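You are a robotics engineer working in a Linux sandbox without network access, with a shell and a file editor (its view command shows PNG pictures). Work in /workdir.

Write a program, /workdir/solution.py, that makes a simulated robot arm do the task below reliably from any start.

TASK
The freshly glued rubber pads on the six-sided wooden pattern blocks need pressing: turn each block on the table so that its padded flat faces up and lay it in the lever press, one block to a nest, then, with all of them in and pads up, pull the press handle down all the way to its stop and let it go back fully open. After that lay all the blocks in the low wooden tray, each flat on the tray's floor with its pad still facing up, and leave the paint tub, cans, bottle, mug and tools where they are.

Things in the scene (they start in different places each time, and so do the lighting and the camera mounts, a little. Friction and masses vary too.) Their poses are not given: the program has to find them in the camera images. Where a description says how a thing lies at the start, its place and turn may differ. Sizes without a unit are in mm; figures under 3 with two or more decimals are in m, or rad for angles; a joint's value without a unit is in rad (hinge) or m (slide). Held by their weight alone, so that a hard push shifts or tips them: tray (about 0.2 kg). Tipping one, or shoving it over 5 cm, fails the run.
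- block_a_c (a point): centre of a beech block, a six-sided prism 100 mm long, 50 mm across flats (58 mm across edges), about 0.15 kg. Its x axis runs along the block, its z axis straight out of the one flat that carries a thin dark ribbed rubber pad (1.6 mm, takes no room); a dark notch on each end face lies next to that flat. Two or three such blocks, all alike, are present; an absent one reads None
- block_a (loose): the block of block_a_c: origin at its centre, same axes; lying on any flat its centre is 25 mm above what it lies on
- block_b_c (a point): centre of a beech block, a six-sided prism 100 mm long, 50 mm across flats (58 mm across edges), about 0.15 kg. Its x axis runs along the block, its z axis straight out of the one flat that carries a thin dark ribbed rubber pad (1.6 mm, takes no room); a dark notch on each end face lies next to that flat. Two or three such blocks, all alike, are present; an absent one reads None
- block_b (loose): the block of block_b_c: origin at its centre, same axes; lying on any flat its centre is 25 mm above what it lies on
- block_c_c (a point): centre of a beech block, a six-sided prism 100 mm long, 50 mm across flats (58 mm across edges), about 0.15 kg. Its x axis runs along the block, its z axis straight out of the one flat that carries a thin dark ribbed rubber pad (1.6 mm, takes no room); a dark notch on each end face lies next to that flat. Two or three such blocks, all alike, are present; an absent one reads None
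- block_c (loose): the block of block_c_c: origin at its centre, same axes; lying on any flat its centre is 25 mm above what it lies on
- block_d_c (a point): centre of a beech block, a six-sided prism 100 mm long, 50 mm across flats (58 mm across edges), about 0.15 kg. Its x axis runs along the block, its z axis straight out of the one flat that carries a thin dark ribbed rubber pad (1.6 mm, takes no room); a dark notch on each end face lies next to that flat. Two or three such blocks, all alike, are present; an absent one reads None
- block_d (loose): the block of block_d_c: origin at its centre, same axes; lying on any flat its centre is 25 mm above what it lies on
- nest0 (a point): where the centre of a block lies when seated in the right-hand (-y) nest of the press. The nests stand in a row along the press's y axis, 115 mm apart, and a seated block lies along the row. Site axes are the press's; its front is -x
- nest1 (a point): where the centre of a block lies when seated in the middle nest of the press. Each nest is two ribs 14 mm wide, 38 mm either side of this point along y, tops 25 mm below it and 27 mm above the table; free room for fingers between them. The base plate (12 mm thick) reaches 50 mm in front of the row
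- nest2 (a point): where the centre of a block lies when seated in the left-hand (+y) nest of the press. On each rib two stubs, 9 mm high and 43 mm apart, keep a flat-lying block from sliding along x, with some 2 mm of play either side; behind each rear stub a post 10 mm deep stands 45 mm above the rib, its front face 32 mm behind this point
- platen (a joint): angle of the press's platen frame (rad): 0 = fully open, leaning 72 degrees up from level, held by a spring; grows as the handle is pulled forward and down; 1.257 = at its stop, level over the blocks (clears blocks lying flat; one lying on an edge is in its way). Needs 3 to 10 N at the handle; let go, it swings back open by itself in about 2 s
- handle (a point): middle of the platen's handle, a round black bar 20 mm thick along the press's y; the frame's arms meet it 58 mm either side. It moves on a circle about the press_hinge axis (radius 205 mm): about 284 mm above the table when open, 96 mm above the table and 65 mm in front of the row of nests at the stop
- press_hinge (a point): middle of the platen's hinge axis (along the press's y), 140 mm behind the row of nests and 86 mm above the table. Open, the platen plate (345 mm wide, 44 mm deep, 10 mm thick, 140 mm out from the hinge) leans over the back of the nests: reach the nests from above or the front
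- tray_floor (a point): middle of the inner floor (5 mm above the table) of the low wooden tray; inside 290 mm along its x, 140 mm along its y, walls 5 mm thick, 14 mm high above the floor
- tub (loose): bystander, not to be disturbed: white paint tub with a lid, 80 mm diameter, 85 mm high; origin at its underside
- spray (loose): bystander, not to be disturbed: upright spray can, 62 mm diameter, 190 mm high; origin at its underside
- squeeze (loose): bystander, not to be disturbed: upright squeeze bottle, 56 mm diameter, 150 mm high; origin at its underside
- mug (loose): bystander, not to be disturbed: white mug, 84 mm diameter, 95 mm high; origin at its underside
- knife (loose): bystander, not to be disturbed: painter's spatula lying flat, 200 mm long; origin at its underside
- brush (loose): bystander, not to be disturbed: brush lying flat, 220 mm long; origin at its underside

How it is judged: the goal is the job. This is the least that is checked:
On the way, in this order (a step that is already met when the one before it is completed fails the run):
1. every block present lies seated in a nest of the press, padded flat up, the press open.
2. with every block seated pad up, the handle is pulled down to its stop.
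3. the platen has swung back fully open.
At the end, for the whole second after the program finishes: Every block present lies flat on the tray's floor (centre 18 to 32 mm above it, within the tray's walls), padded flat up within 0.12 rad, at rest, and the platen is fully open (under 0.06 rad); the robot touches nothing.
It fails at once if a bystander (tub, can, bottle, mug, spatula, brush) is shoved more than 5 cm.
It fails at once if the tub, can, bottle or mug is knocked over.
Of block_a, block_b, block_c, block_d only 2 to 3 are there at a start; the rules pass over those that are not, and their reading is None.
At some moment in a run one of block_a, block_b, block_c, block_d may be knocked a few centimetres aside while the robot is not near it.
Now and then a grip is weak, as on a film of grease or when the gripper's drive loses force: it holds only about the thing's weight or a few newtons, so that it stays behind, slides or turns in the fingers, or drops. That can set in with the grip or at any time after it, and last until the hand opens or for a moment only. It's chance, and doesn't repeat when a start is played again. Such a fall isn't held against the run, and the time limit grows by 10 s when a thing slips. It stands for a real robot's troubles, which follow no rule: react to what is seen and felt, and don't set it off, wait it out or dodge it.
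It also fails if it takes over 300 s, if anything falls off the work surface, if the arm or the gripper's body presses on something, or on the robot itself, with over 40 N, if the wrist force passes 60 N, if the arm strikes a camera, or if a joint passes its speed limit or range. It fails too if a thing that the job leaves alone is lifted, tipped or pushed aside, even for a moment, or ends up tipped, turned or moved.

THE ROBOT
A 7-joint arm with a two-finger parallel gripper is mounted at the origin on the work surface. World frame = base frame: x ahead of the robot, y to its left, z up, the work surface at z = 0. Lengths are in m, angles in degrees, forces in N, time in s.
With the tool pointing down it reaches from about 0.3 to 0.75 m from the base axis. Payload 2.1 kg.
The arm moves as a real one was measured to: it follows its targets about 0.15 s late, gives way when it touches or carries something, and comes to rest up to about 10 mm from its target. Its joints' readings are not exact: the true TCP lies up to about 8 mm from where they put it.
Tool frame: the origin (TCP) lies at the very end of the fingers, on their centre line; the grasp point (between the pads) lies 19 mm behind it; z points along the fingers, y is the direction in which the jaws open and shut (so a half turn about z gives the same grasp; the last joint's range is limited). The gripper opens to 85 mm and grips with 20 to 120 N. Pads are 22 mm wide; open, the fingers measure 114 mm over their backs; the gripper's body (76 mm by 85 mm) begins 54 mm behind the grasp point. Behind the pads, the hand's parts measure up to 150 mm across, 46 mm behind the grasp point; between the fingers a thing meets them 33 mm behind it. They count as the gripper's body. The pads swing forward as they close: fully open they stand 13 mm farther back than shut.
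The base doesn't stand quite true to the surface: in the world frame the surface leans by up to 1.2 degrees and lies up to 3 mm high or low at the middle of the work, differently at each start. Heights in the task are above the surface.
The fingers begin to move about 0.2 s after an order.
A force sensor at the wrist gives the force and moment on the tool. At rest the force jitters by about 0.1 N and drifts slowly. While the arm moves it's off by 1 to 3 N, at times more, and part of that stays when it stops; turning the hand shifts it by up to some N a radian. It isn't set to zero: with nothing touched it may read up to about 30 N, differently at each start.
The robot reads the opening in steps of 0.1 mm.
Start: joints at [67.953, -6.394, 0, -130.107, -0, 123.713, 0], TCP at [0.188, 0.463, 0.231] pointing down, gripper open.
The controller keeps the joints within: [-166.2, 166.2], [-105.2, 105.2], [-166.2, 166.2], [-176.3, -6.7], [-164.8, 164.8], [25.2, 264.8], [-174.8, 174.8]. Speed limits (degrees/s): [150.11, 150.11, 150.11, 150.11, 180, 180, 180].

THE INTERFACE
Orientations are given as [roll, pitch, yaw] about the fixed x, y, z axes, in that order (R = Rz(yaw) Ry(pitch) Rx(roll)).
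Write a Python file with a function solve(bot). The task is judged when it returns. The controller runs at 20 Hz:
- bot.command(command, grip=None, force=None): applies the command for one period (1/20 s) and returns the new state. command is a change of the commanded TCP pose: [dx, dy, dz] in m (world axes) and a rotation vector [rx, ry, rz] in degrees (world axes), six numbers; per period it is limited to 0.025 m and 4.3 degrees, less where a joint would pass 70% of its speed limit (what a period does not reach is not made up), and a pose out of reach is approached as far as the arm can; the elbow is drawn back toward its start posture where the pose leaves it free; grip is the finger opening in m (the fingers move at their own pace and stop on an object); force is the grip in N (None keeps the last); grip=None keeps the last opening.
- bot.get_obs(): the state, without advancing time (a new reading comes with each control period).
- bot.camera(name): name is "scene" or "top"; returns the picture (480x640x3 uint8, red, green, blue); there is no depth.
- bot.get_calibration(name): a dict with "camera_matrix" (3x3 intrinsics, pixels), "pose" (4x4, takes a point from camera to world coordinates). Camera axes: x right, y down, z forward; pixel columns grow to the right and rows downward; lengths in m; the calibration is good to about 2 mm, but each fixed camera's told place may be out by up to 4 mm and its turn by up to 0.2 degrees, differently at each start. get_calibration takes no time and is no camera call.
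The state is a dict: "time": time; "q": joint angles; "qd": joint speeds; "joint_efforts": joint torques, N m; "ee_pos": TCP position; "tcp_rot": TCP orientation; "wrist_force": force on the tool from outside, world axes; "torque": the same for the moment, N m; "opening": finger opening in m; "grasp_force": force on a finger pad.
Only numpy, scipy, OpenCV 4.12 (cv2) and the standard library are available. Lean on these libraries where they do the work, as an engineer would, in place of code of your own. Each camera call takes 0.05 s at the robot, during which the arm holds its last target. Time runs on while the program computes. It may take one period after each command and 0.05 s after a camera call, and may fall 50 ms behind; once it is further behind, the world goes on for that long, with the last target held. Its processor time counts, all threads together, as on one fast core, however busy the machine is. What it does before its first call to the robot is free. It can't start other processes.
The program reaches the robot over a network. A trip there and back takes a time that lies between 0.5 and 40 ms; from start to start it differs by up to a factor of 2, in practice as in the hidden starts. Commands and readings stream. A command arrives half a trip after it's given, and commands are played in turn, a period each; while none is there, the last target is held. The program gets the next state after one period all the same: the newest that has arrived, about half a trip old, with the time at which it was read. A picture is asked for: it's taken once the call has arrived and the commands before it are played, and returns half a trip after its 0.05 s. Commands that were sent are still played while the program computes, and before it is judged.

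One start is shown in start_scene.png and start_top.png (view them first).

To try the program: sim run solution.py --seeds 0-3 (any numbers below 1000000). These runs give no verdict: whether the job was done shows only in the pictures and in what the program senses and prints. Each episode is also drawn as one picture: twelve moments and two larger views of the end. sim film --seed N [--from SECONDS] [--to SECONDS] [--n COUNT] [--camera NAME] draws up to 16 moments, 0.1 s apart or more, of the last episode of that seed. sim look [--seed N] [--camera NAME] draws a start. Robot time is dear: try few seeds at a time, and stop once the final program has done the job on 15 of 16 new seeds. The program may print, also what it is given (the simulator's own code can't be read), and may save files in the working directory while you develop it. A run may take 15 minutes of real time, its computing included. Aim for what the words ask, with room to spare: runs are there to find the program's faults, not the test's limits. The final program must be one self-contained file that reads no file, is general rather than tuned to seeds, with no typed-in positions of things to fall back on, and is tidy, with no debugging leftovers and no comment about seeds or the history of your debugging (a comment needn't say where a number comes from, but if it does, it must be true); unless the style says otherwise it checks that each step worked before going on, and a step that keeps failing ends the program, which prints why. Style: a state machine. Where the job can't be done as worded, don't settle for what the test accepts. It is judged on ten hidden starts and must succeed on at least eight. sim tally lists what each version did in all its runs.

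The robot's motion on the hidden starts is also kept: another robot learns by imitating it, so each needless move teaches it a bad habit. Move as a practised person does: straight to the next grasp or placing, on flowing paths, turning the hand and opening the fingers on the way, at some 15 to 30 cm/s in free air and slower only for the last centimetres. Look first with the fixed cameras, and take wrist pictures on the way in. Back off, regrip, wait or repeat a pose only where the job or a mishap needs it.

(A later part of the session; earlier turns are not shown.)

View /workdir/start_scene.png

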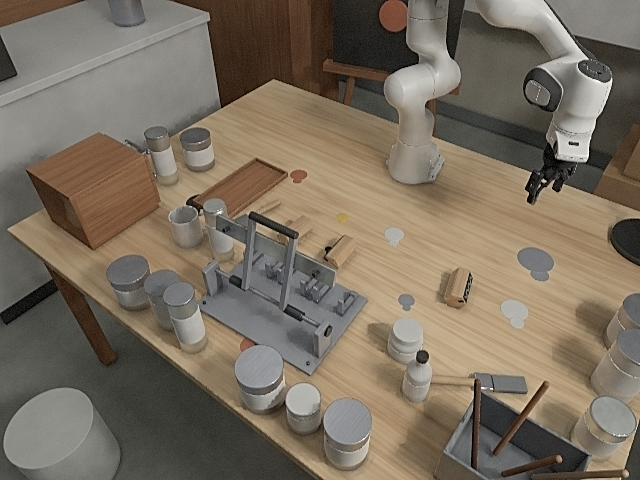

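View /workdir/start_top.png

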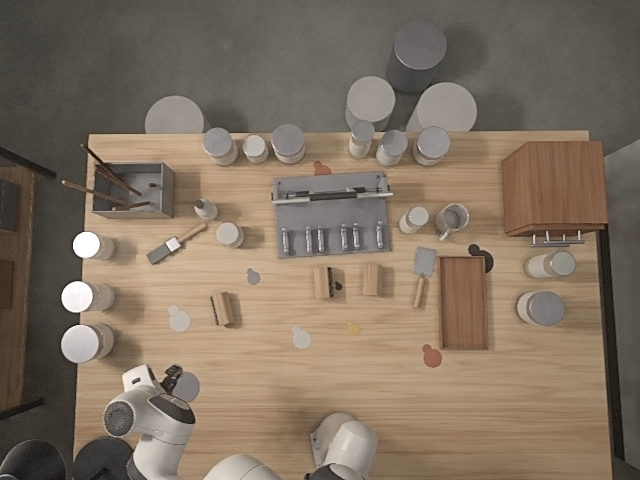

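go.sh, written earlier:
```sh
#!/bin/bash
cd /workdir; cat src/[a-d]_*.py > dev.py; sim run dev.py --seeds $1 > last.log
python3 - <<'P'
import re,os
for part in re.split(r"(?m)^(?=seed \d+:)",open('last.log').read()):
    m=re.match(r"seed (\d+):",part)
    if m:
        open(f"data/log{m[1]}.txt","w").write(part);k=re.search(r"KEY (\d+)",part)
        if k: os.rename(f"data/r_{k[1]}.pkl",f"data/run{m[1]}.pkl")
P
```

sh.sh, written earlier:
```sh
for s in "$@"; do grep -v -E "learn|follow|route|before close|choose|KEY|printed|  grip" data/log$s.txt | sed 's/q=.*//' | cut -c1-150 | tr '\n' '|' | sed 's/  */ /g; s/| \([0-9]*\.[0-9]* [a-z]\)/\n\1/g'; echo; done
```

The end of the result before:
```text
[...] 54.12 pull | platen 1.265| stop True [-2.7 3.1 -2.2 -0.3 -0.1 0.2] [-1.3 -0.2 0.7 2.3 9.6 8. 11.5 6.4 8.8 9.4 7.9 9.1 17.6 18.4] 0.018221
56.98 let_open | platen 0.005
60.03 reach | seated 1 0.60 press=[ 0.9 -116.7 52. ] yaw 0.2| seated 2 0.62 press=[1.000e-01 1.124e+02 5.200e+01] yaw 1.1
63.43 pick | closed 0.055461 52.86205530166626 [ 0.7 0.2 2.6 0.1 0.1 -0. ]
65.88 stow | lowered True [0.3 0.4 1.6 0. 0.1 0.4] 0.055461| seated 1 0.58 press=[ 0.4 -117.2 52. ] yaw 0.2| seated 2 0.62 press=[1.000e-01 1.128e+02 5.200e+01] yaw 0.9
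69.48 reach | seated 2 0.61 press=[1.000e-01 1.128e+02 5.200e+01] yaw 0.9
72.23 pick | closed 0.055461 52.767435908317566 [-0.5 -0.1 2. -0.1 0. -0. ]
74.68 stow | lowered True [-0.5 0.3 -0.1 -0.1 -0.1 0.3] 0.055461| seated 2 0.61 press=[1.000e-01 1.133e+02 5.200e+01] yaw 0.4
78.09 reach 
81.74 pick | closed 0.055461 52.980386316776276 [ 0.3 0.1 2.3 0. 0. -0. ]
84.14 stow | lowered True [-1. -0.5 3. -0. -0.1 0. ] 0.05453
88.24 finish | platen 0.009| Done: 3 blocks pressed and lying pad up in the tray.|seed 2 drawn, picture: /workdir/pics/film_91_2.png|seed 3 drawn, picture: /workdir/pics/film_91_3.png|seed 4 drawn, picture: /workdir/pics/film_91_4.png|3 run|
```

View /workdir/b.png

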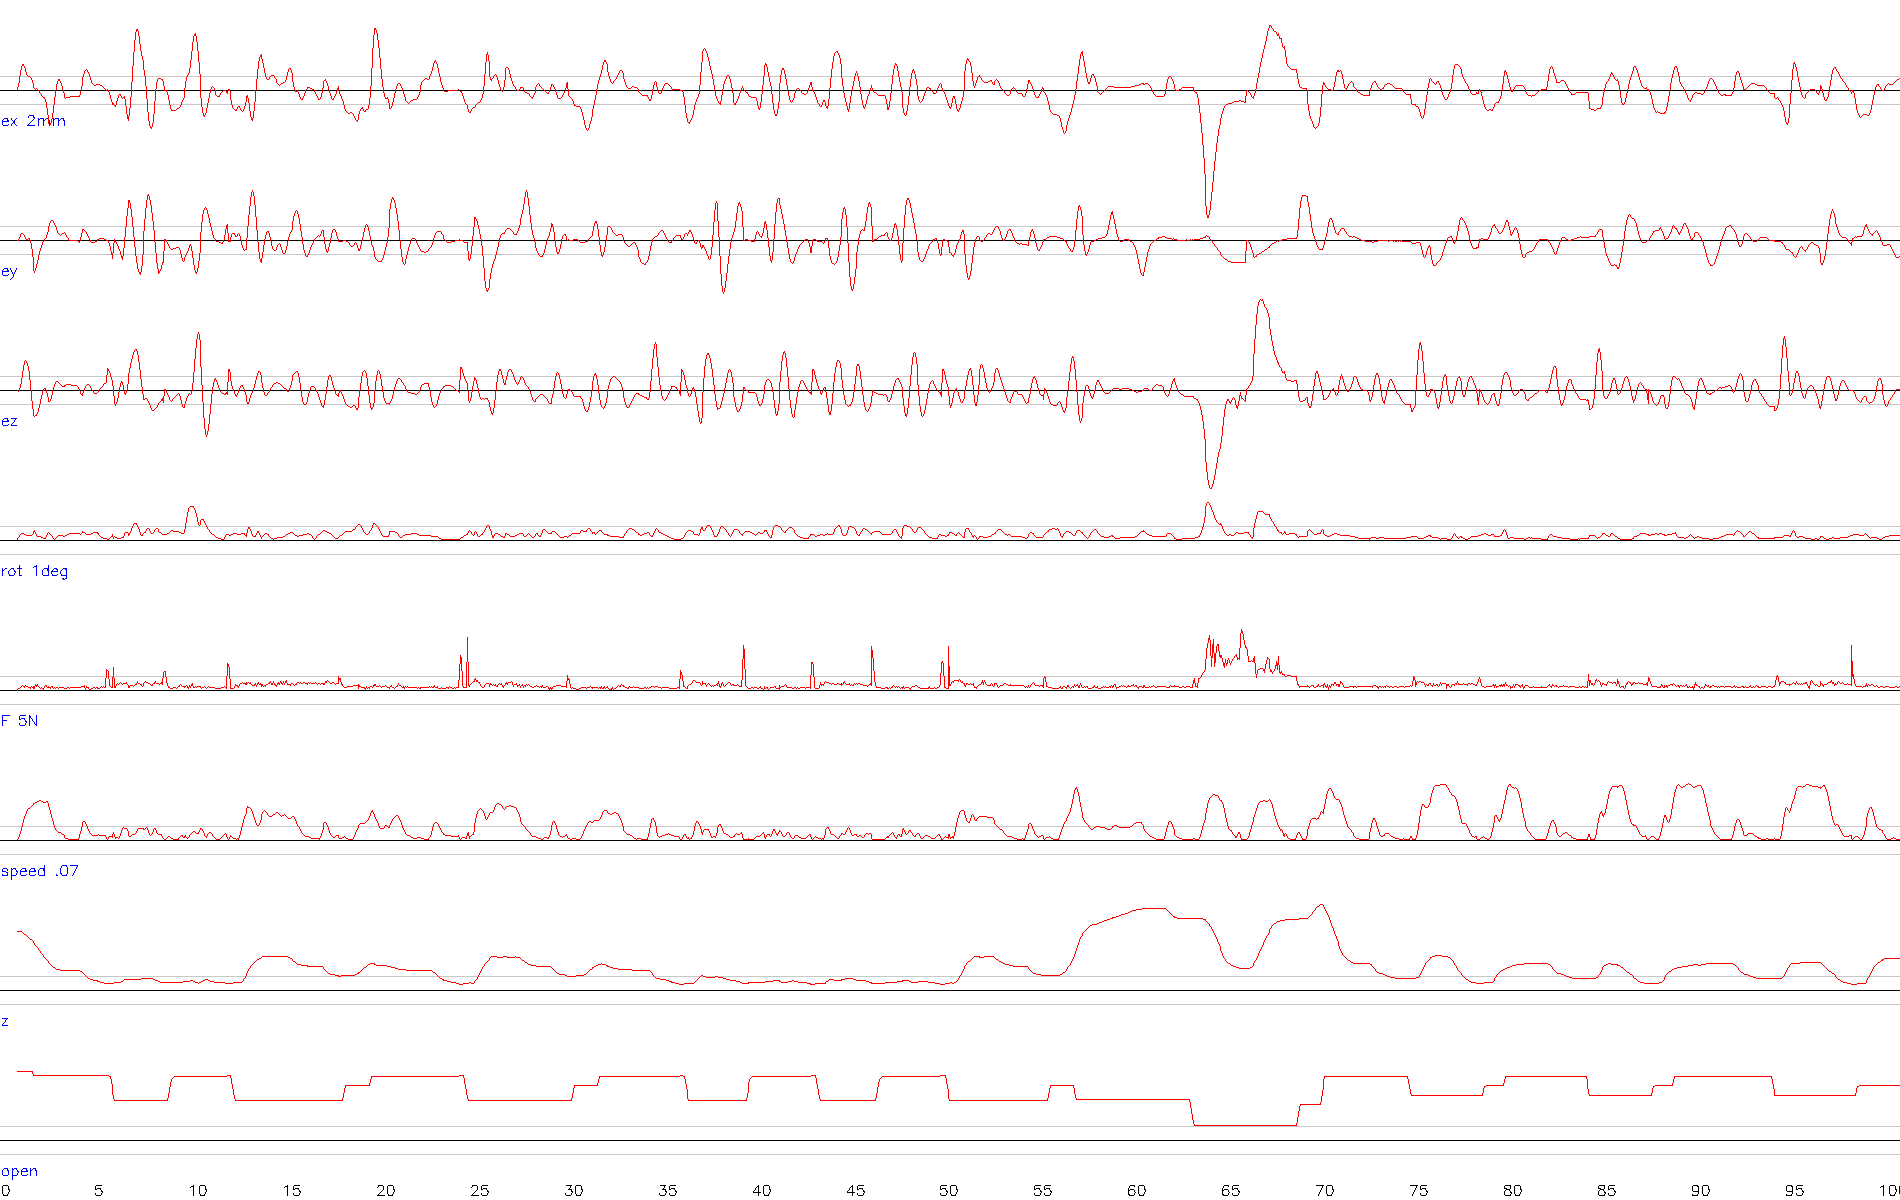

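```bash
cd /workdir; cat go.sh sh.sh; cat src/a_head.py src/c_arm.py
```

```bash
cd /workdir; cat src/d_job.py | head -420
```

```bash
cd /workdir; cat src/d_job.py | tail -n +421
```

```bash
cd /workdir; cat src/b_vision.py
```

```text
#!/bin/bash
cd /workdir; cat src/[a-d]_*.py > dev.py; sim run dev.py --seeds $1 > last.log
python3 - <<'P'
import re,os
for part in re.split(r"(?m)^(?=seed \d+:)",open('last.log').read()):
    m=re.match(r"seed (\d+):",part)
    if m:
        open(f"data/log{m[1]}.txt","w").write(part);k=re.search(r"KEY (\d+)",part)
        if k: os.rename(f"data/r_{k[1]}.pkl",f"data/run{m[1]}.pkl")
P
for s in "$@"; do grep -v -E "learn|follow|route|before close|choose|KEY|printed|  grip" data/log$s.txt | sed 's/q=.*//' | cut -c1-150 | tr '\n' '|' | sed 's/  */ /g; s/| \([0-9]*\.[0-9]* [a-z]\)/\n\1/g'; echo; done
"""Turn hexagonal blocks pad-up, press them in the lever press and lay them in the tray.

A block lying on a flat offers the jaws two parallel flats only when the hand leans 30 degrees, so
it is rolled a sixth of a turn by gripping it at one lean and putting it down at the opposite one.
The last such roll is made on the way to the nest.

Positions are in the table frame (the surface is z = 0), in metres and radians.
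"""
from collections import Counter
from dataclasses import dataclass
from functools import lru_cache, partial
from itertools import accumulate, product

import cv2
import numpy as np
from scipy import ndimage
from scipy.interpolate import interp1d
from scipy.linalg import null_space
from scipy.optimize import least_squares
from scipy.spatial.distance import cdist
from scipy.spatial.transform import Rotation

cv2.setNumThreads(1)
LOG=[];PICS=[] #DBG

UP = np.array([0.0, 0.0, 1.0])
SIXTH = np.pi / 3
PERIOD = 0.05

HALF_LENGTH, APOTHEM, CORNER = 0.050, 0.025, 0.0289
NEST_PITCH, NEST_HEIGHT = 0.115, 0.052
HINGE = np.array([0.140, 0.0, 0.086])
HANDLE_RADIUS, PLATEN_TRAVEL = 0.205, 1.257
HANDLE_SHUT = np.arcsin(0.010 / HANDLE_RADIUS)
HANDLE_OPEN = HANDLE_SHUT + PLATEN_TRAVEL
TRAY_HALF = np.array([0.145, 0.070])
TRAY_FLOOR, TRAY_RIM = 0.005, 0.019


class Failure(Exception):
    """The job cannot go on; the message says why."""


class Mishap(Exception):
    """A step did not work and may be tried again."""


# ---------------------------------------------------------------- geometry
# A pose is [x, y, z, roll, pitch, yaw].

def pose_at(position, yaw=0.0, roll=0.0, pitch=0.0):
    return np.r_[position, roll, pitch, yaw]


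def axes_of(pose):
    return Rotation.from_euler("xyz", pose[..., 3:]).as_matrix()


def to_world(pose, points):
    return np.asarray(points) @ axes_of(pose).T + pose[:3]


def to_local(pose, points):
    return (np.asarray(points) - pose[:3]) @ axes_of(pose)


def wrap(angle, period=2 * np.pi):
    return (angle + period / 2) % period - period / 2


def grid(*values):
    return np.stack(np.meshgrid(*values, indexing="ij"), -1).reshape(-1, len(values))


def span(reach, step):
    count = round(reach / step)
    return np.arange(-count, count + 1) * step


class Box:
    """A solid box, given by its centre and half sizes in the frame of a pose."""

    def __init__(self, pose, centre, half):
        self.axes, self.centre, self.half = axes_of(pose), to_world(pose, centre), np.array(half)
        self.corners = (grid([-1, 1], [-1, 1], [-1, 1]) * self.half) @ self.axes.T + self.centre

    def distance(self, points):
        beyond = np.abs((points - self.centre) @ self.axes) - self.half
        return np.linalg.norm(np.maximum(beyond, 0), axis=-1) + np.minimum(beyond.max(-1), 0)


class Can:
    """A solid cylinder standing on the table."""

    def __init__(self, place, radius, height):
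        self.centre, self.half = np.r_[place, height / 2], np.array([radius, height / 2])
        angle, level = grid(np.arange(12) * np.pi / 6, [-1, 1]).T
        self.corners = np.c_[np.cos(angle), np.sin(angle), level] * self.half[[0, 0, 1]] + self.centre

    def distance(self, points):
        offset = points - self.centre
        beyond = np.stack([np.hypot(offset[..., 0], offset[..., 1]), np.abs(offset[..., 2])], -1) - self.half
        return np.linalg.norm(np.maximum(beyond, 0), axis=-1) + np.minimum(beyond.max(-1), 0)


def clearance(points, solids):
    """Each point's distance from the nearest of the solids."""
    return np.min([np.ones(points.shape[:-1])] + [solid.distance(points) for solid in solids], 0)


# ---------------------------------------------------------------- cameras

CAMERAS = ("top", "scene")
MAP_ORIGIN, MAP_CELL, MAP_SHAPE = np.array([0.15, -0.63]), 0.003, (250, 420)


def cell_to_place(cells):
    """Table coordinates of (row, column) cells of the plan view."""
    return MAP_ORIGIN + np.asarray(cells) * MAP_CELL


class Camera:
    def __init__(self, matrix, axes, position):
        self.matrix, self.axes, self.position = matrix, axes, position

    def project(self, points):
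        rays = (points - self.position) @ (self.axes @ self.matrix.T)
        return rays[..., :2] / rays[..., 2:]

    def on_table(self, pixels):
        rays = np.c_[pixels, np.ones(len(pixels))] @ np.linalg.inv(self.matrix).T @ self.axes.T
        return (self.position - rays * self.position[2] / rays[:, 2:])[:, :2]

    def plan_view(self, image, height=0.0):
        """The image resampled on a level plane; rows run along x, columns along y."""
        plane = np.c_[[0, MAP_CELL, 0], [MAP_CELL, 0, 0], np.r_[MAP_ORIGIN, height] - self.position]
        return cv2.warpPerspective(image, self.matrix @ self.axes.T @ plane, MAP_SHAPE[::-1],
                                   flags=cv2.INTER_LINEAR | cv2.WARP_INVERSE_MAP, borderMode=cv2.BORDER_REPLICATE)


def register(cameras, images):
    """Match marks on the table between the two views to find its lean and the cameras' errors.

    Returns the cameras in the table frame and the table's pose in the robot's frame.
    """
    plans = []
    for camera, image in zip(cameras, images):
        plan = np.log(camera.plan_view(cv2.cvtColor(image, cv2.COLOR_RGB2GRAY)).astype(np.float32) + 20)
        detail = cv2.GaussianBlur(plan, (0, 0), 1.0) - cv2.GaussianBlur(plan, (0, 0), 5.0)
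        plans.append((128 + 127 * np.tanh(detail * 8)).astype(np.uint8))
    first = cv2.goodFeaturesToTrack(plans[0], 500, 0.001, 8, blockSize=7)
    second, tracked, _ = cv2.calcOpticalFlowPyrLK(*plans, first, None, winSize=(19, 19), maxLevel=1)
    first, second = first[tracked[:, 0] > 0, 0], second[tracked[:, 0] > 0, 0]
    patches = [[cv2.getRectSubPix(plan, (19, 19), tuple(map(float, mark))) for plan, mark in zip(plans, pair)]
               for pair in zip(first, second)]
    likeness = np.array([cv2.matchTemplate(*pair, cv2.TM_CCOEFF_NORMED)[0, 0] for pair in patches])
    good = (likeness > 0.85) & (np.linalg.norm(first - second, axis=1) < 10)
    if good.sum() < 20:
        raise Failure("the two cameras share too few marks on the table")
    # Wood grain fixes a match only across the grain, so each match is weighted by direction.
    slopes = np.array([np.gradient(pair[0].astype(float)) for pair in patches])[good].reshape(-1, 2, 19 * 19)
    strength, directions = np.linalg.eigh(slopes @ slopes.transpose(0, 2, 1) / 19 ** 2)
    weights = directions * (strength / (strength + 100))[:, None] / 0.0006
    pixels = [camera.project(np.c_[cell_to_place(marks[good, ::-1]), np.zeros(good.sum())])
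              for camera, marks in zip(cameras, (first, second))]
    middle = np.r_[cell_to_place(np.array(MAP_SHAPE) / 2), 0]
    spread = np.r_[0.002, 0.012, 0.012, np.tile([0.002] * 3 + [0.0017] * 3, 2)]

    def adjusted(errors):
        errors = errors * spread
        table = pose_at(np.zeros(3), roll=errors[1], pitch=errors[2])
        table[:3] = middle + errors[0] * UP - to_world(table, middle)
        return [Camera(camera.matrix, axes_of(table).T @ axes_of(error) @ camera.axes,
                       to_local(table, camera.position + error[:3]))
                for camera, error in zip(cameras, errors[3:].reshape(2, 6))], table

    def misfit(errors):
        one, other = (camera.on_table(marks) for camera, marks in zip(adjusted(errors)[0], pixels))
        return np.r_[np.arcsinh(np.einsum("ni,nij->nj", one - other, weights).ravel()), errors]

    fit = least_squares(misfit, np.zeros(len(spread)), max_nfev=25, ftol=1e-4)
    register.dbg=(plans,first[good],second[good],fit);register.more=(pixels,adjusted,weights) #DBG
    return adjusted(fit.x)



# ---------------------------------------------------------------- the hand's shape
# The hand's frame has its origin at the centre of a held block, x along that block, y along the
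# jaws' travel and z back toward the wrist. Its roll is the hand's lean.

GRIP_DEPTH = 0.010
LEAN = SIXTH / 2
TOOL_IN_HAND = Rotation.from_euler("x", np.pi)


def finger_end(opening):
    """Height of the fingertips in the hand's frame: they swing back as the jaws open."""
    return 0.0572 - np.sqrt(0.0575 ** 2 - (opening / 2 - 0.0057) ** 2) - GRIP_DEPTH


def gripper_rods(opening):
    """The gripper as rounded rods (start, end, radius)."""
    gap, tip = opening / 2, finger_end(opening)
    crank = (0.061, 0.078 + 0.27 * opening)
    links = [((gap + 0.004, tip + 0.004), (gap + 0.004, tip + 0.036), 0.007, 0.0045),
             ((gap + 0.008, tip + 0.024), (gap + 0.008, tip + 0.056), 0.006, 0.0065),
             ((gap + 0.009, tip + 0.038), (gap + 0.0255, tip + 0.051), 0.007, 0.0065),
             ((gap + 0.0255, tip + 0.051), crank, 0.008, 0.0065),
             (crank, (0.031, 0.098), 0.006, 0.007),
             ((gap + 0.0075, tip + 0.058), (0.013, 0.092), 0.013, 0.0065)]
    rods = [([x, side * start[0], start[1]], [x, side * end[0], end[1]], radius)
            for start, end, width, radius in links for side in (-1, 1) for x in (-width, 0, width)]
    return rods + [([0, 0, 0.114], [0, 0, 0.160], 0.040)]


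WRIST_RODS = [([0, 0, 0.205], [0, 0, 0.320], 0.052), ([0.035, -0.062, 0.188], [0.062, -0.035, 0.188], 0.026)]
HELD_BALLS = np.r_[np.c_[span(0.025, 0.025)[:, None] * ALONG, [APOTHEM] * 3], np.c_[BLOCK_CORNERS, np.zeros(12)]]


@lru_cache
def hand_balls(opening, holding=False):
    """Balls (x, y, z, radius) that fill the hand, for checking its clearance."""
    rods = [rod for rod in gripper_rods(opening) if rod[0][0] or not rod[0][1]] + WRIST_RODS
    balls = np.array([[*point, radius] for start, end, radius in rods for point in np.linspace(start, end, 3)])
    return np.r_[balls, HELD_BALLS] if holding else balls


def hand_clearance(poses, balls, solids):
    """The least distance between the hand and the solids at each pose, up to a few centimetres."""
    centres = balls[:, :3] @ axes_of(poses).transpose(0, 2, 1) + poses[:, None, :3]
    reach = balls[:, 3:] + 0.04
    low, high = (centres - reach).min(1), (centres + reach).max(1)
    least = np.full(len(poses), 0.04)
    for solid in solids:
        near = ((low < solid.corners.max(0)) & (high > solid.corners.min(0))).all(1)
        if near.any():
            least[near] = np.minimum(least[near], (solid.distance(centres[near]) - balls[:, 3]).min(1))
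    return least


def fingertip_drop(pose, opening):
    """How far the lowest corner of a fingertip lies below the hand's origin."""
    corners = grid([-0.011, 0.011], [-opening / 2 - 0.008, opening / 2 + 0.008], [finger_end(opening)])
    return -(corners @ axes_of(pose)[2]).min()


# Offset, length and twist (degrees) before each joint, and the tool's length beyond the last one.
LINKS = [(0, 0.333, 0), (0, 0, -90), (0, 0.316, 90), (0.0825, 0, 90), (-0.0825, 0.384, -90), (0, 0, 90), (0.088, 0, 90)]
TOOL_LENGTH = 0.2804
JOINT_SPEEDS = np.radians([150, 150, 150, 150, 180, 180, 180])
# The arm's response to its targets, as stiffness, damping and inertia: per joint, and at the tool.
JOINT_RESPONSE = np.array([[40, 30, 50, 25, 35, 25, 10], [5.1, 5.4, 9.0, 6.0, 5.3, 4.0, 1.6],
                           [0.4, 0.88, 0.32, 0.59, 0.28, 0.37, 0.14]])
TOOL_RESPONSE = np.repeat([[226, 14], [17, 3.3], [2.7, 0.17]], 3, axis=1)
JOINT_FRICTION = np.array([0.37, 0.9, 0.1, 0.47, 0.9, 0.9, 0.28])


def joint_frames(joints):
    offset, length, twist = np.array(LINKS).T
    ct, st, c, s, zero = np.cos(np.radians(twist)), np.sin(np.radians(twist)), np.cos(joints), np.sin(joints), 0 * twist
    steps = np.array([[c, -s, zero, offset], [s * ct, c * ct, -st, -length * st],
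                      [s * st, c * st, ct, length * ct], [zero, zero, zero, zero + 1]])
    return np.array(list(accumulate(steps.transpose(2, 0, 1), np.matmul)))


def joint_path(joints, poses):
    """Joint angles and Jacobians along the poses, for a controller that draws the third joint toward zero."""
    turns = Rotation.from_euler("xyz", poses[:, 3:])
    path, jacobians = [joints], []
    for change in np.c_[np.diff(poses[:, :3], axis=0), (turns[1:] * turns[:-1].inv()).as_rotvec()]:
        frames = joint_frames(path[-1])
        axes, origins = frames[:, :3, 2], frames[:, :3, 3]
        jacobian = np.c_[np.cross(axes, origins[-1] + axes[-1] * (TOOL_LENGTH - GRIP_DEPTH) - origins), axes].T
        drawn = -np.eye(7)[2] * path[-1] * np.linalg.norm(change * POSE_SCALE) / FAST
        pull = np.linalg.solve(jacobian @ jacobian.T + 1e-5 * np.eye(6), change - jacobian @ drawn)
        path.append(path[-1] + drawn + jacobian.T @ pull)
        jacobians.append(jacobian)
    return np.array(path), np.array(jacobians + jacobians[-1:])


def arm_rods(joints):
    """The arm's links as rounded rods in the robot's frame."""
    frames = joint_frames(joints)
    shoulder, upper, elbow, wrist, last = frames[[0, 2, 3, 4, 6], :3, 3]
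    forearm = wrist + [[0, 0, -0.33], [0, 0, -0.2], [0, 0.085, -0.12], [0, 0.07, 0]] @ frames[4, :3, :3].T
    return [(np.zeros(3), shoulder, 0.09), (shoulder, upper, 0.08), (upper, elbow, 0.095), (elbow, forearm[0], 0.075),
            (forearm[0], forearm[1], 0.065), (forearm[1], forearm[2], 0.05), (forearm[2], forearm[3], 0.055),
            (forearm[3], wrist, 0.058), (wrist, last, 0.058)]


def inward_lean(pose):
    """The sine of the hand's lean toward the robot's base, which straightens the wrist toward a singularity."""
    return -axes_of(pose)[:2, 2] @ pose[:2] / np.linalg.norm(pose[:2])


def within_reach(pose):
    """Whether the pose keeps the elbow and the wrist clear of their limits."""
    wrist = to_world(pose, [0, 0, 0.26])
    nearest = np.interp(inward_lean(pose), [0.25, 0.5], [0.28, 0.42])
    twist = abs(pose[5] - np.arctan2(wrist[1], wrist[0]))
    return nearest < np.hypot(*wrist[:2]) < 0.78 and twist < 2.6 - abs(pose[3])


def strains_joints(path):
    """Whether a joint path swings the elbow over, flips the wrist or nears a limit."""
    return (np.abs(path[:, 2:]) > np.maximum(np.radians([70, 170, 105, 203, 165]), np.abs(path[0, 2:]) + 0.03)).any()


def draw_rods(mask, camera, rods, value, margin=0.0, origin=0, zoom=1):
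    ends = np.array([rod[:2] for rod in rods])
    depths = (ends.mean(1) - camera.position) @ camera.axes[:, 2]
    pixels = np.round(((camera.project(ends) - origin + 0.5) * zoom - 0.5) * 16).astype(int).tolist()
    for (start, end), depth, rod in zip(pixels, depths, rods):
        cv2.line(mask, start, end, value, max(round(2 * (rod[2] + margin) * zoom * camera.matrix[0, 0] / depth), 1), shift=4)


def placed_rods(pose, rods):
    ends = to_world(pose, [rod[:2] for rod in rods])
    return [(*pair, rod[2]) for pair, rod in zip(ends, rods)]


def sight_gripper(view, pose, opening):
    """Where the black gripper appears, compared with the pose: [(direction, distance)] across the line of sight."""
    camera, half, search, zoom = view.camera, 42, 9, 4
    middle = to_world(pose, [0, 0, 0.04])
    centre = np.round(camera.project(middle))
    if not ((centre > 30) & (centre < np.array(view.light.shape[::-1]) - 30)).all():
        return []
    shape = np.zeros(((2 * half + 1) * zoom,) * 2, np.float32)
    rods = placed_rods(pose, gripper_rods(opening))
    draw_rods(shape, camera, rods, 1, origin=centre - half, zoom=zoom)
    shape = cv2.resize(shape, None, fx=1 / zoom, fy=1 / zoom, interpolation=cv2.INTER_AREA)
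    used = cv2.dilate(shape, np.ones((7, 7))) * cv2.getRectSubPix(view.clear, shape.shape, centre)
    draw_rods(used, camera, placed_rods(pose, [([0, 0, 0.16], [0, 0, 0.2], 0.05)] + WRIST_RODS), 0, 0.006, centre - half)
    if (used * shape).sum() < 400:
        return []
    light = cv2.getRectSubPix(view.light, (2 * (half + search) + 1,) * 2, centre)
    dark = np.clip((np.percentile(light, 70) - light - 0.3) / 0.5, 0, 1).astype(np.float32)
    match = np.nan_to_num(cv2.matchTemplate(dark, shape, cv2.TM_CCOEFF_NORMED, mask=(used > 0.5).astype(np.uint8)))
    _, best, _, spot = cv2.minMaxLoc(cv2.resize(match, None, fx=5, fy=5, interpolation=cv2.INTER_CUBIC))
    sight_gripper.dbg=(best,shape,dark,used) #DBG
    if best < 0.7:
        return []
    ray = middle - camera.position
    shift = camera.axes[:, :2] @ ((np.array(spot) - 2) / 5 - search) * (ray @ camera.axes[:, 2]) / camera.matrix[0, 0]
    return [(direction, direction @ shift) for direction in null_space(ray[None]).T]


# ---------------------------------------------------------------- moving the arm

FAST, NEAR, CREEP = 0.27, 0.10, 0.022
ACCELERATION = 0.5
POSE_SCALE = np.array([1, 1, 1, 0.23, 0.23, 0.23])


class ReadingError:
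    """How far the hand truly is from where the joints put it: a Gaussian process fed by sight and touch."""

    def __init__(self):
        self.poses, self.directions, self.values = np.zeros((0, 6)), np.zeros((0, 3)), np.zeros(0)
        self.weights = np.zeros((0, 3))

    @staticmethod
    def covariance(first, second):
        scale = np.array([0.35, 0.35, 0.35, 1.5, 1.5, 3.0])
        return 0.005 ** 2 + 0.004 ** 2 * np.exp(-0.5 * cdist(first / scale, second / scale, "sqeuclidean"))

    def learn(self, reading, direction, value):
        print(f"      learn {direction.round(2)} {value*1e3:.1f} was {self.at(reading)[:3]@direction*1e3:.1f}") #DBG
        self.poses, self.directions = np.r_[self.poses, [reading]], np.r_[self.directions, [direction]]
        self.values = np.r_[self.values, value]
        gram = self.covariance(self.poses, self.poses) * (self.directions @ self.directions.T)
        self.weights = np.linalg.solve(gram + 0.0012 ** 2 * np.eye(len(gram)), self.values)[:, None] * self.directions

    def at(self, pose):
        return pose_at(self.covariance(pose[None], self.poses)[0] @ self.weights)


def rounded(waypoints):
    """Closely spaced poses along the waypoints with the corners rounded off, and the leg each lies on."""
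    points = np.c_[waypoints, np.arange(len(waypoints))]
    lengths = np.linalg.norm(np.diff(waypoints, axis=0) * POSE_SCALE, axis=1) + 1e-9
    blend = np.linspace(0, 1, 15)[:, None]
    curve = [points[:1]]
    for before, corner, after, length_in, length_out in zip(points, points[1:], points[2:], lengths, lengths[1:]):
        start = corner + (before - corner) * min(0.08 / length_in, 0.5)
        end = corner + (after - corner) * min(0.08 / length_out, 0.5)
        curve.append((1 - blend) ** 2 * start + 2 * blend * (1 - blend) * corner + blend ** 2 * end)
    curve = np.concatenate(curve + [points[-1:]])
    run = np.r_[0, np.cumsum(np.linalg.norm(np.diff(curve[:, :6], axis=0) * POSE_SCALE, axis=1) + 1e-9)]
    even = interp1d(run, curve, axis=0)(np.linspace(0, run[-1], int(run[-1] / 0.002) + 4))
    return even[:, :6], np.minimum(even[:, 6].astype(int), len(lengths) - 1)


def joint_pace(joints, poses):
    """The fastest speed at each of the evenly spaced poses that keeps the joints well below their limits."""
    picks = np.linspace(0, len(poses) - 1, len(poses) // 8 + 2).round().astype(int)
    lengths = np.linalg.norm(np.diff(poses[picks], axis=0) * POSE_SCALE, axis=1)
    seconds = np.abs(np.diff(joint_path(joints, poses[picks])[0], axis=0) / (0.5 * JOINT_SPEEDS)).max(1)
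    pace = ndimage.minimum_filter1d((lengths + 1e-4) / (seconds + 1e-6), 3)
    return np.interp(np.arange(len(poses)), (picks[1:] + picks[:-1]) / 2, pace)


def timed(waypoints, speeds, joints):
    """One pose per period along the waypoints, within each leg's speed, easing off gently toward slow legs."""
    poses, legs = rounded(waypoints)
    steps = np.diff(poses, axis=0) * POSE_SCALE
    step = np.linalg.norm(steps, axis=1).mean() + 1e-9
    bend = np.abs(ndimage.uniform_filter1d(np.linalg.norm(np.diff(steps, axis=0), axis=1), 3)) / step ** 2
    speed = np.minimum(np.array(speeds)[legs], joint_pace(joints, poses))
    speed = np.r_[0, np.minimum(speed[1:-1], np.sqrt(ACCELERATION / (bend + 1e-6))), 0]
    for i in range(1, len(speed)):
        speed[i] = min(speed[i], np.sqrt(speed[i - 1] ** 2 + 2 * ACCELERATION * step))
    for i in range(len(speed) - 1, 0, -1):
        braking = min(ACCELERATION, 0.06 + 2.6 * speed[i])
        speed[i - 1] = min(speed[i - 1], np.sqrt(speed[i] ** 2 + 2 * braking * step))
    times = np.r_[0, np.cumsum(2 * step / (speed[1:] + speed[:-1]))]
    ticks = np.linspace(0, times[-1], int(times[-1] / PERIOD) + 2)[1:]
    path = np.pad(interp1d(times, poses, axis=0)(np.r_[0, ticks]), ((2, 3), (0, 0)), mode="edge")
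    return ndimage.gaussian_filter1d(path, 2.0, axis=0, mode="nearest", radius=3)


def lead(joints, poses):
    """What to add to each pose of a timed path to offset the arm's damping, inertia and friction."""
    path, jacobians = joint_path(joints, poses)
    speed = np.gradient(path, PERIOD, axis=0)
    stiffness, damping, inertia = (np.diag(own) + jacobians.transpose(0, 2, 1) * tool @ jacobians
                                   for own, tool in zip(JOINT_RESPONSE, TOOL_RESPONSE))
    torque = (damping @ speed[..., None] + inertia @ np.gradient(speed, PERIOD, axis=0)[..., None]
              + (JOINT_FRICTION * np.tanh(speed / 0.015))[..., None])
    twist = ndimage.gaussian_filter1d((jacobians @ np.linalg.solve(stiffness, torque))[..., 0], 1.0, axis=0, mode="constant")
    turn = Rotation.from_rotvec(twist[:, 3:]) * Rotation.from_euler("xyz", poses[:, 3:])
    return np.c_[twist[:, :3], wrap(turn.as_euler("xyz") - poses[:, 3:])]


class Arm:
    """Moves the hand along paths, feeding back its readings to take up the arm's sag."""

    GAIN = np.array([0.05, 0.05, 0.05, 0.3, 0.3, 0.3])
    RATE = 0.15

    def __init__(self, bot, table):
        self.bot, self.table = bot, table
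        self.table_turn = Rotation.from_euler("xyz", table[3:])
        self.error = ReadingError()
        self.read(bot.get_obs())
        self.target, self.trim, self.miss = self.reading.copy(), np.zeros(6), np.zeros(6)
        self.sent, self.free_force = self.tool_pose(self.reading), self.force
        self.jaws, self.squeeze, self.feedback = self.opening, None, 1.0

    def read(self, state):
        self.state, self.opening, self.force = state, state["opening"], np.array(state["wrist_force"])
        self.joints = np.radians(state["q"])
        turn = self.table_turn.inv() * Rotation.from_euler("xyz", state["tcp_rot"], degrees=True) * TOOL_IN_HAND
        self.reading = np.r_[to_local(self.table, state["ee_pos"]) + turn.apply(GRIP_DEPTH * UP), turn.as_euler("xyz")]

    def tool_pose(self, pose):
        return (to_world(self.table, to_world(pose, -GRIP_DEPTH * UP)),
                self.table_turn * Rotation.from_euler("xyz", pose[3:]) * TOOL_IN_HAND)

    @property
    def pose(self):
        return self.reading + self.error.at(self.reading)

    def tick(self, ahead=0.0):
        miss = self.feedback * np.clip(self.miss, -0.006 / POSE_SCALE, 0.006 / POSE_SCALE)
        self.trim += self.RATE * miss
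        position, turn = self.tool_pose(self.target + ahead + self.trim + self.GAIN * miss)
        step, swing = position - self.sent[0], (turn * self.sent[1].inv()).as_rotvec(degrees=True)
        step, swing = (change * limit / max(np.linalg.norm(change), limit) for change, limit in ((step, 0.024), (swing, 4.2)))
        self.sent = self.sent[0] + step, Rotation.from_rotvec(swing, degrees=True) * self.sent[1]
        load = np.linalg.norm(self.force - self.free_force)
        self.read(self.bot.command(np.r_[step, swing], self.jaws, self.squeeze))
        self.miss = wrap(self.target - self.reading)
        if np.linalg.norm(self.force - self.free_force) > max(load + 0.5, 35):
            raise Mishap("the hand ran into something")
        LOG.append(np.r_[self.state['time'],self.target+ahead,self.target,self.reading,self.trim,self.force,self.opening,self.state['grasp_force'],self.state['q']]) #DBG

    def move(self, legs, until=lambda: False):
        """Pass through (pose, speed) legs. Returns True if the condition cut the move short."""
        waypoints = [self.target] + [pose - self.error.at(pose) for pose, _ in legs]
        poses = timed(np.array(waypoints), [speed for _, speed in legs], self.joints)
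        for self.target, ahead in zip(poses, lead(self.joints, poses)):
            self.tick(ahead)
            if until():
                return True
            if np.linalg.norm(self.miss[:3]) > 0.045:
                raise Mishap("the arm does not follow its path")
        return False

    def wait(self, seconds, until=lambda: False):
        for _ in range(round(seconds / PERIOD)):
            self.tick()
            if until():
                return True
        return False

    def ease(self):
        """Stop pushing: take the place the hand has got to as its target."""
        self.target[:3], self.miss[:3] = self.reading[:3], 0

    def feel(self, below, near):
        """A condition that holds once the hand, low over a place, is pushed up."""
        forces = []

        def touched():
            forces.append(self.force[2])
            pose = self.pose
            there = pose[2] < below and np.linalg.norm((pose - near)[[0, 1, 3, 5]] * [1, 1, 0.2, 0.2]) < 0.04
            return there and len(forces) > 3 and forces[-1] - np.median(forces[-12:-2]) > 3.5
        return touched

    def close(self, squeeze):
        """Shut the jaws and return the width they stop at."""
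        self.jaws, self.squeeze = 0.0, squeeze
        widths = [self.opening]

        def stopped():
            widths.append(self.opening)
            return len(widths) > 7 and abs(widths[-2] - widths[-1]) < 0.0004
        self.wait(1.5, stopped)
        return self.opening

    def open(self, width):
        self.jaws, self.feedback = width, 1.0
        self.wait(1.0, lambda: self.opening > width - 0.012)
```

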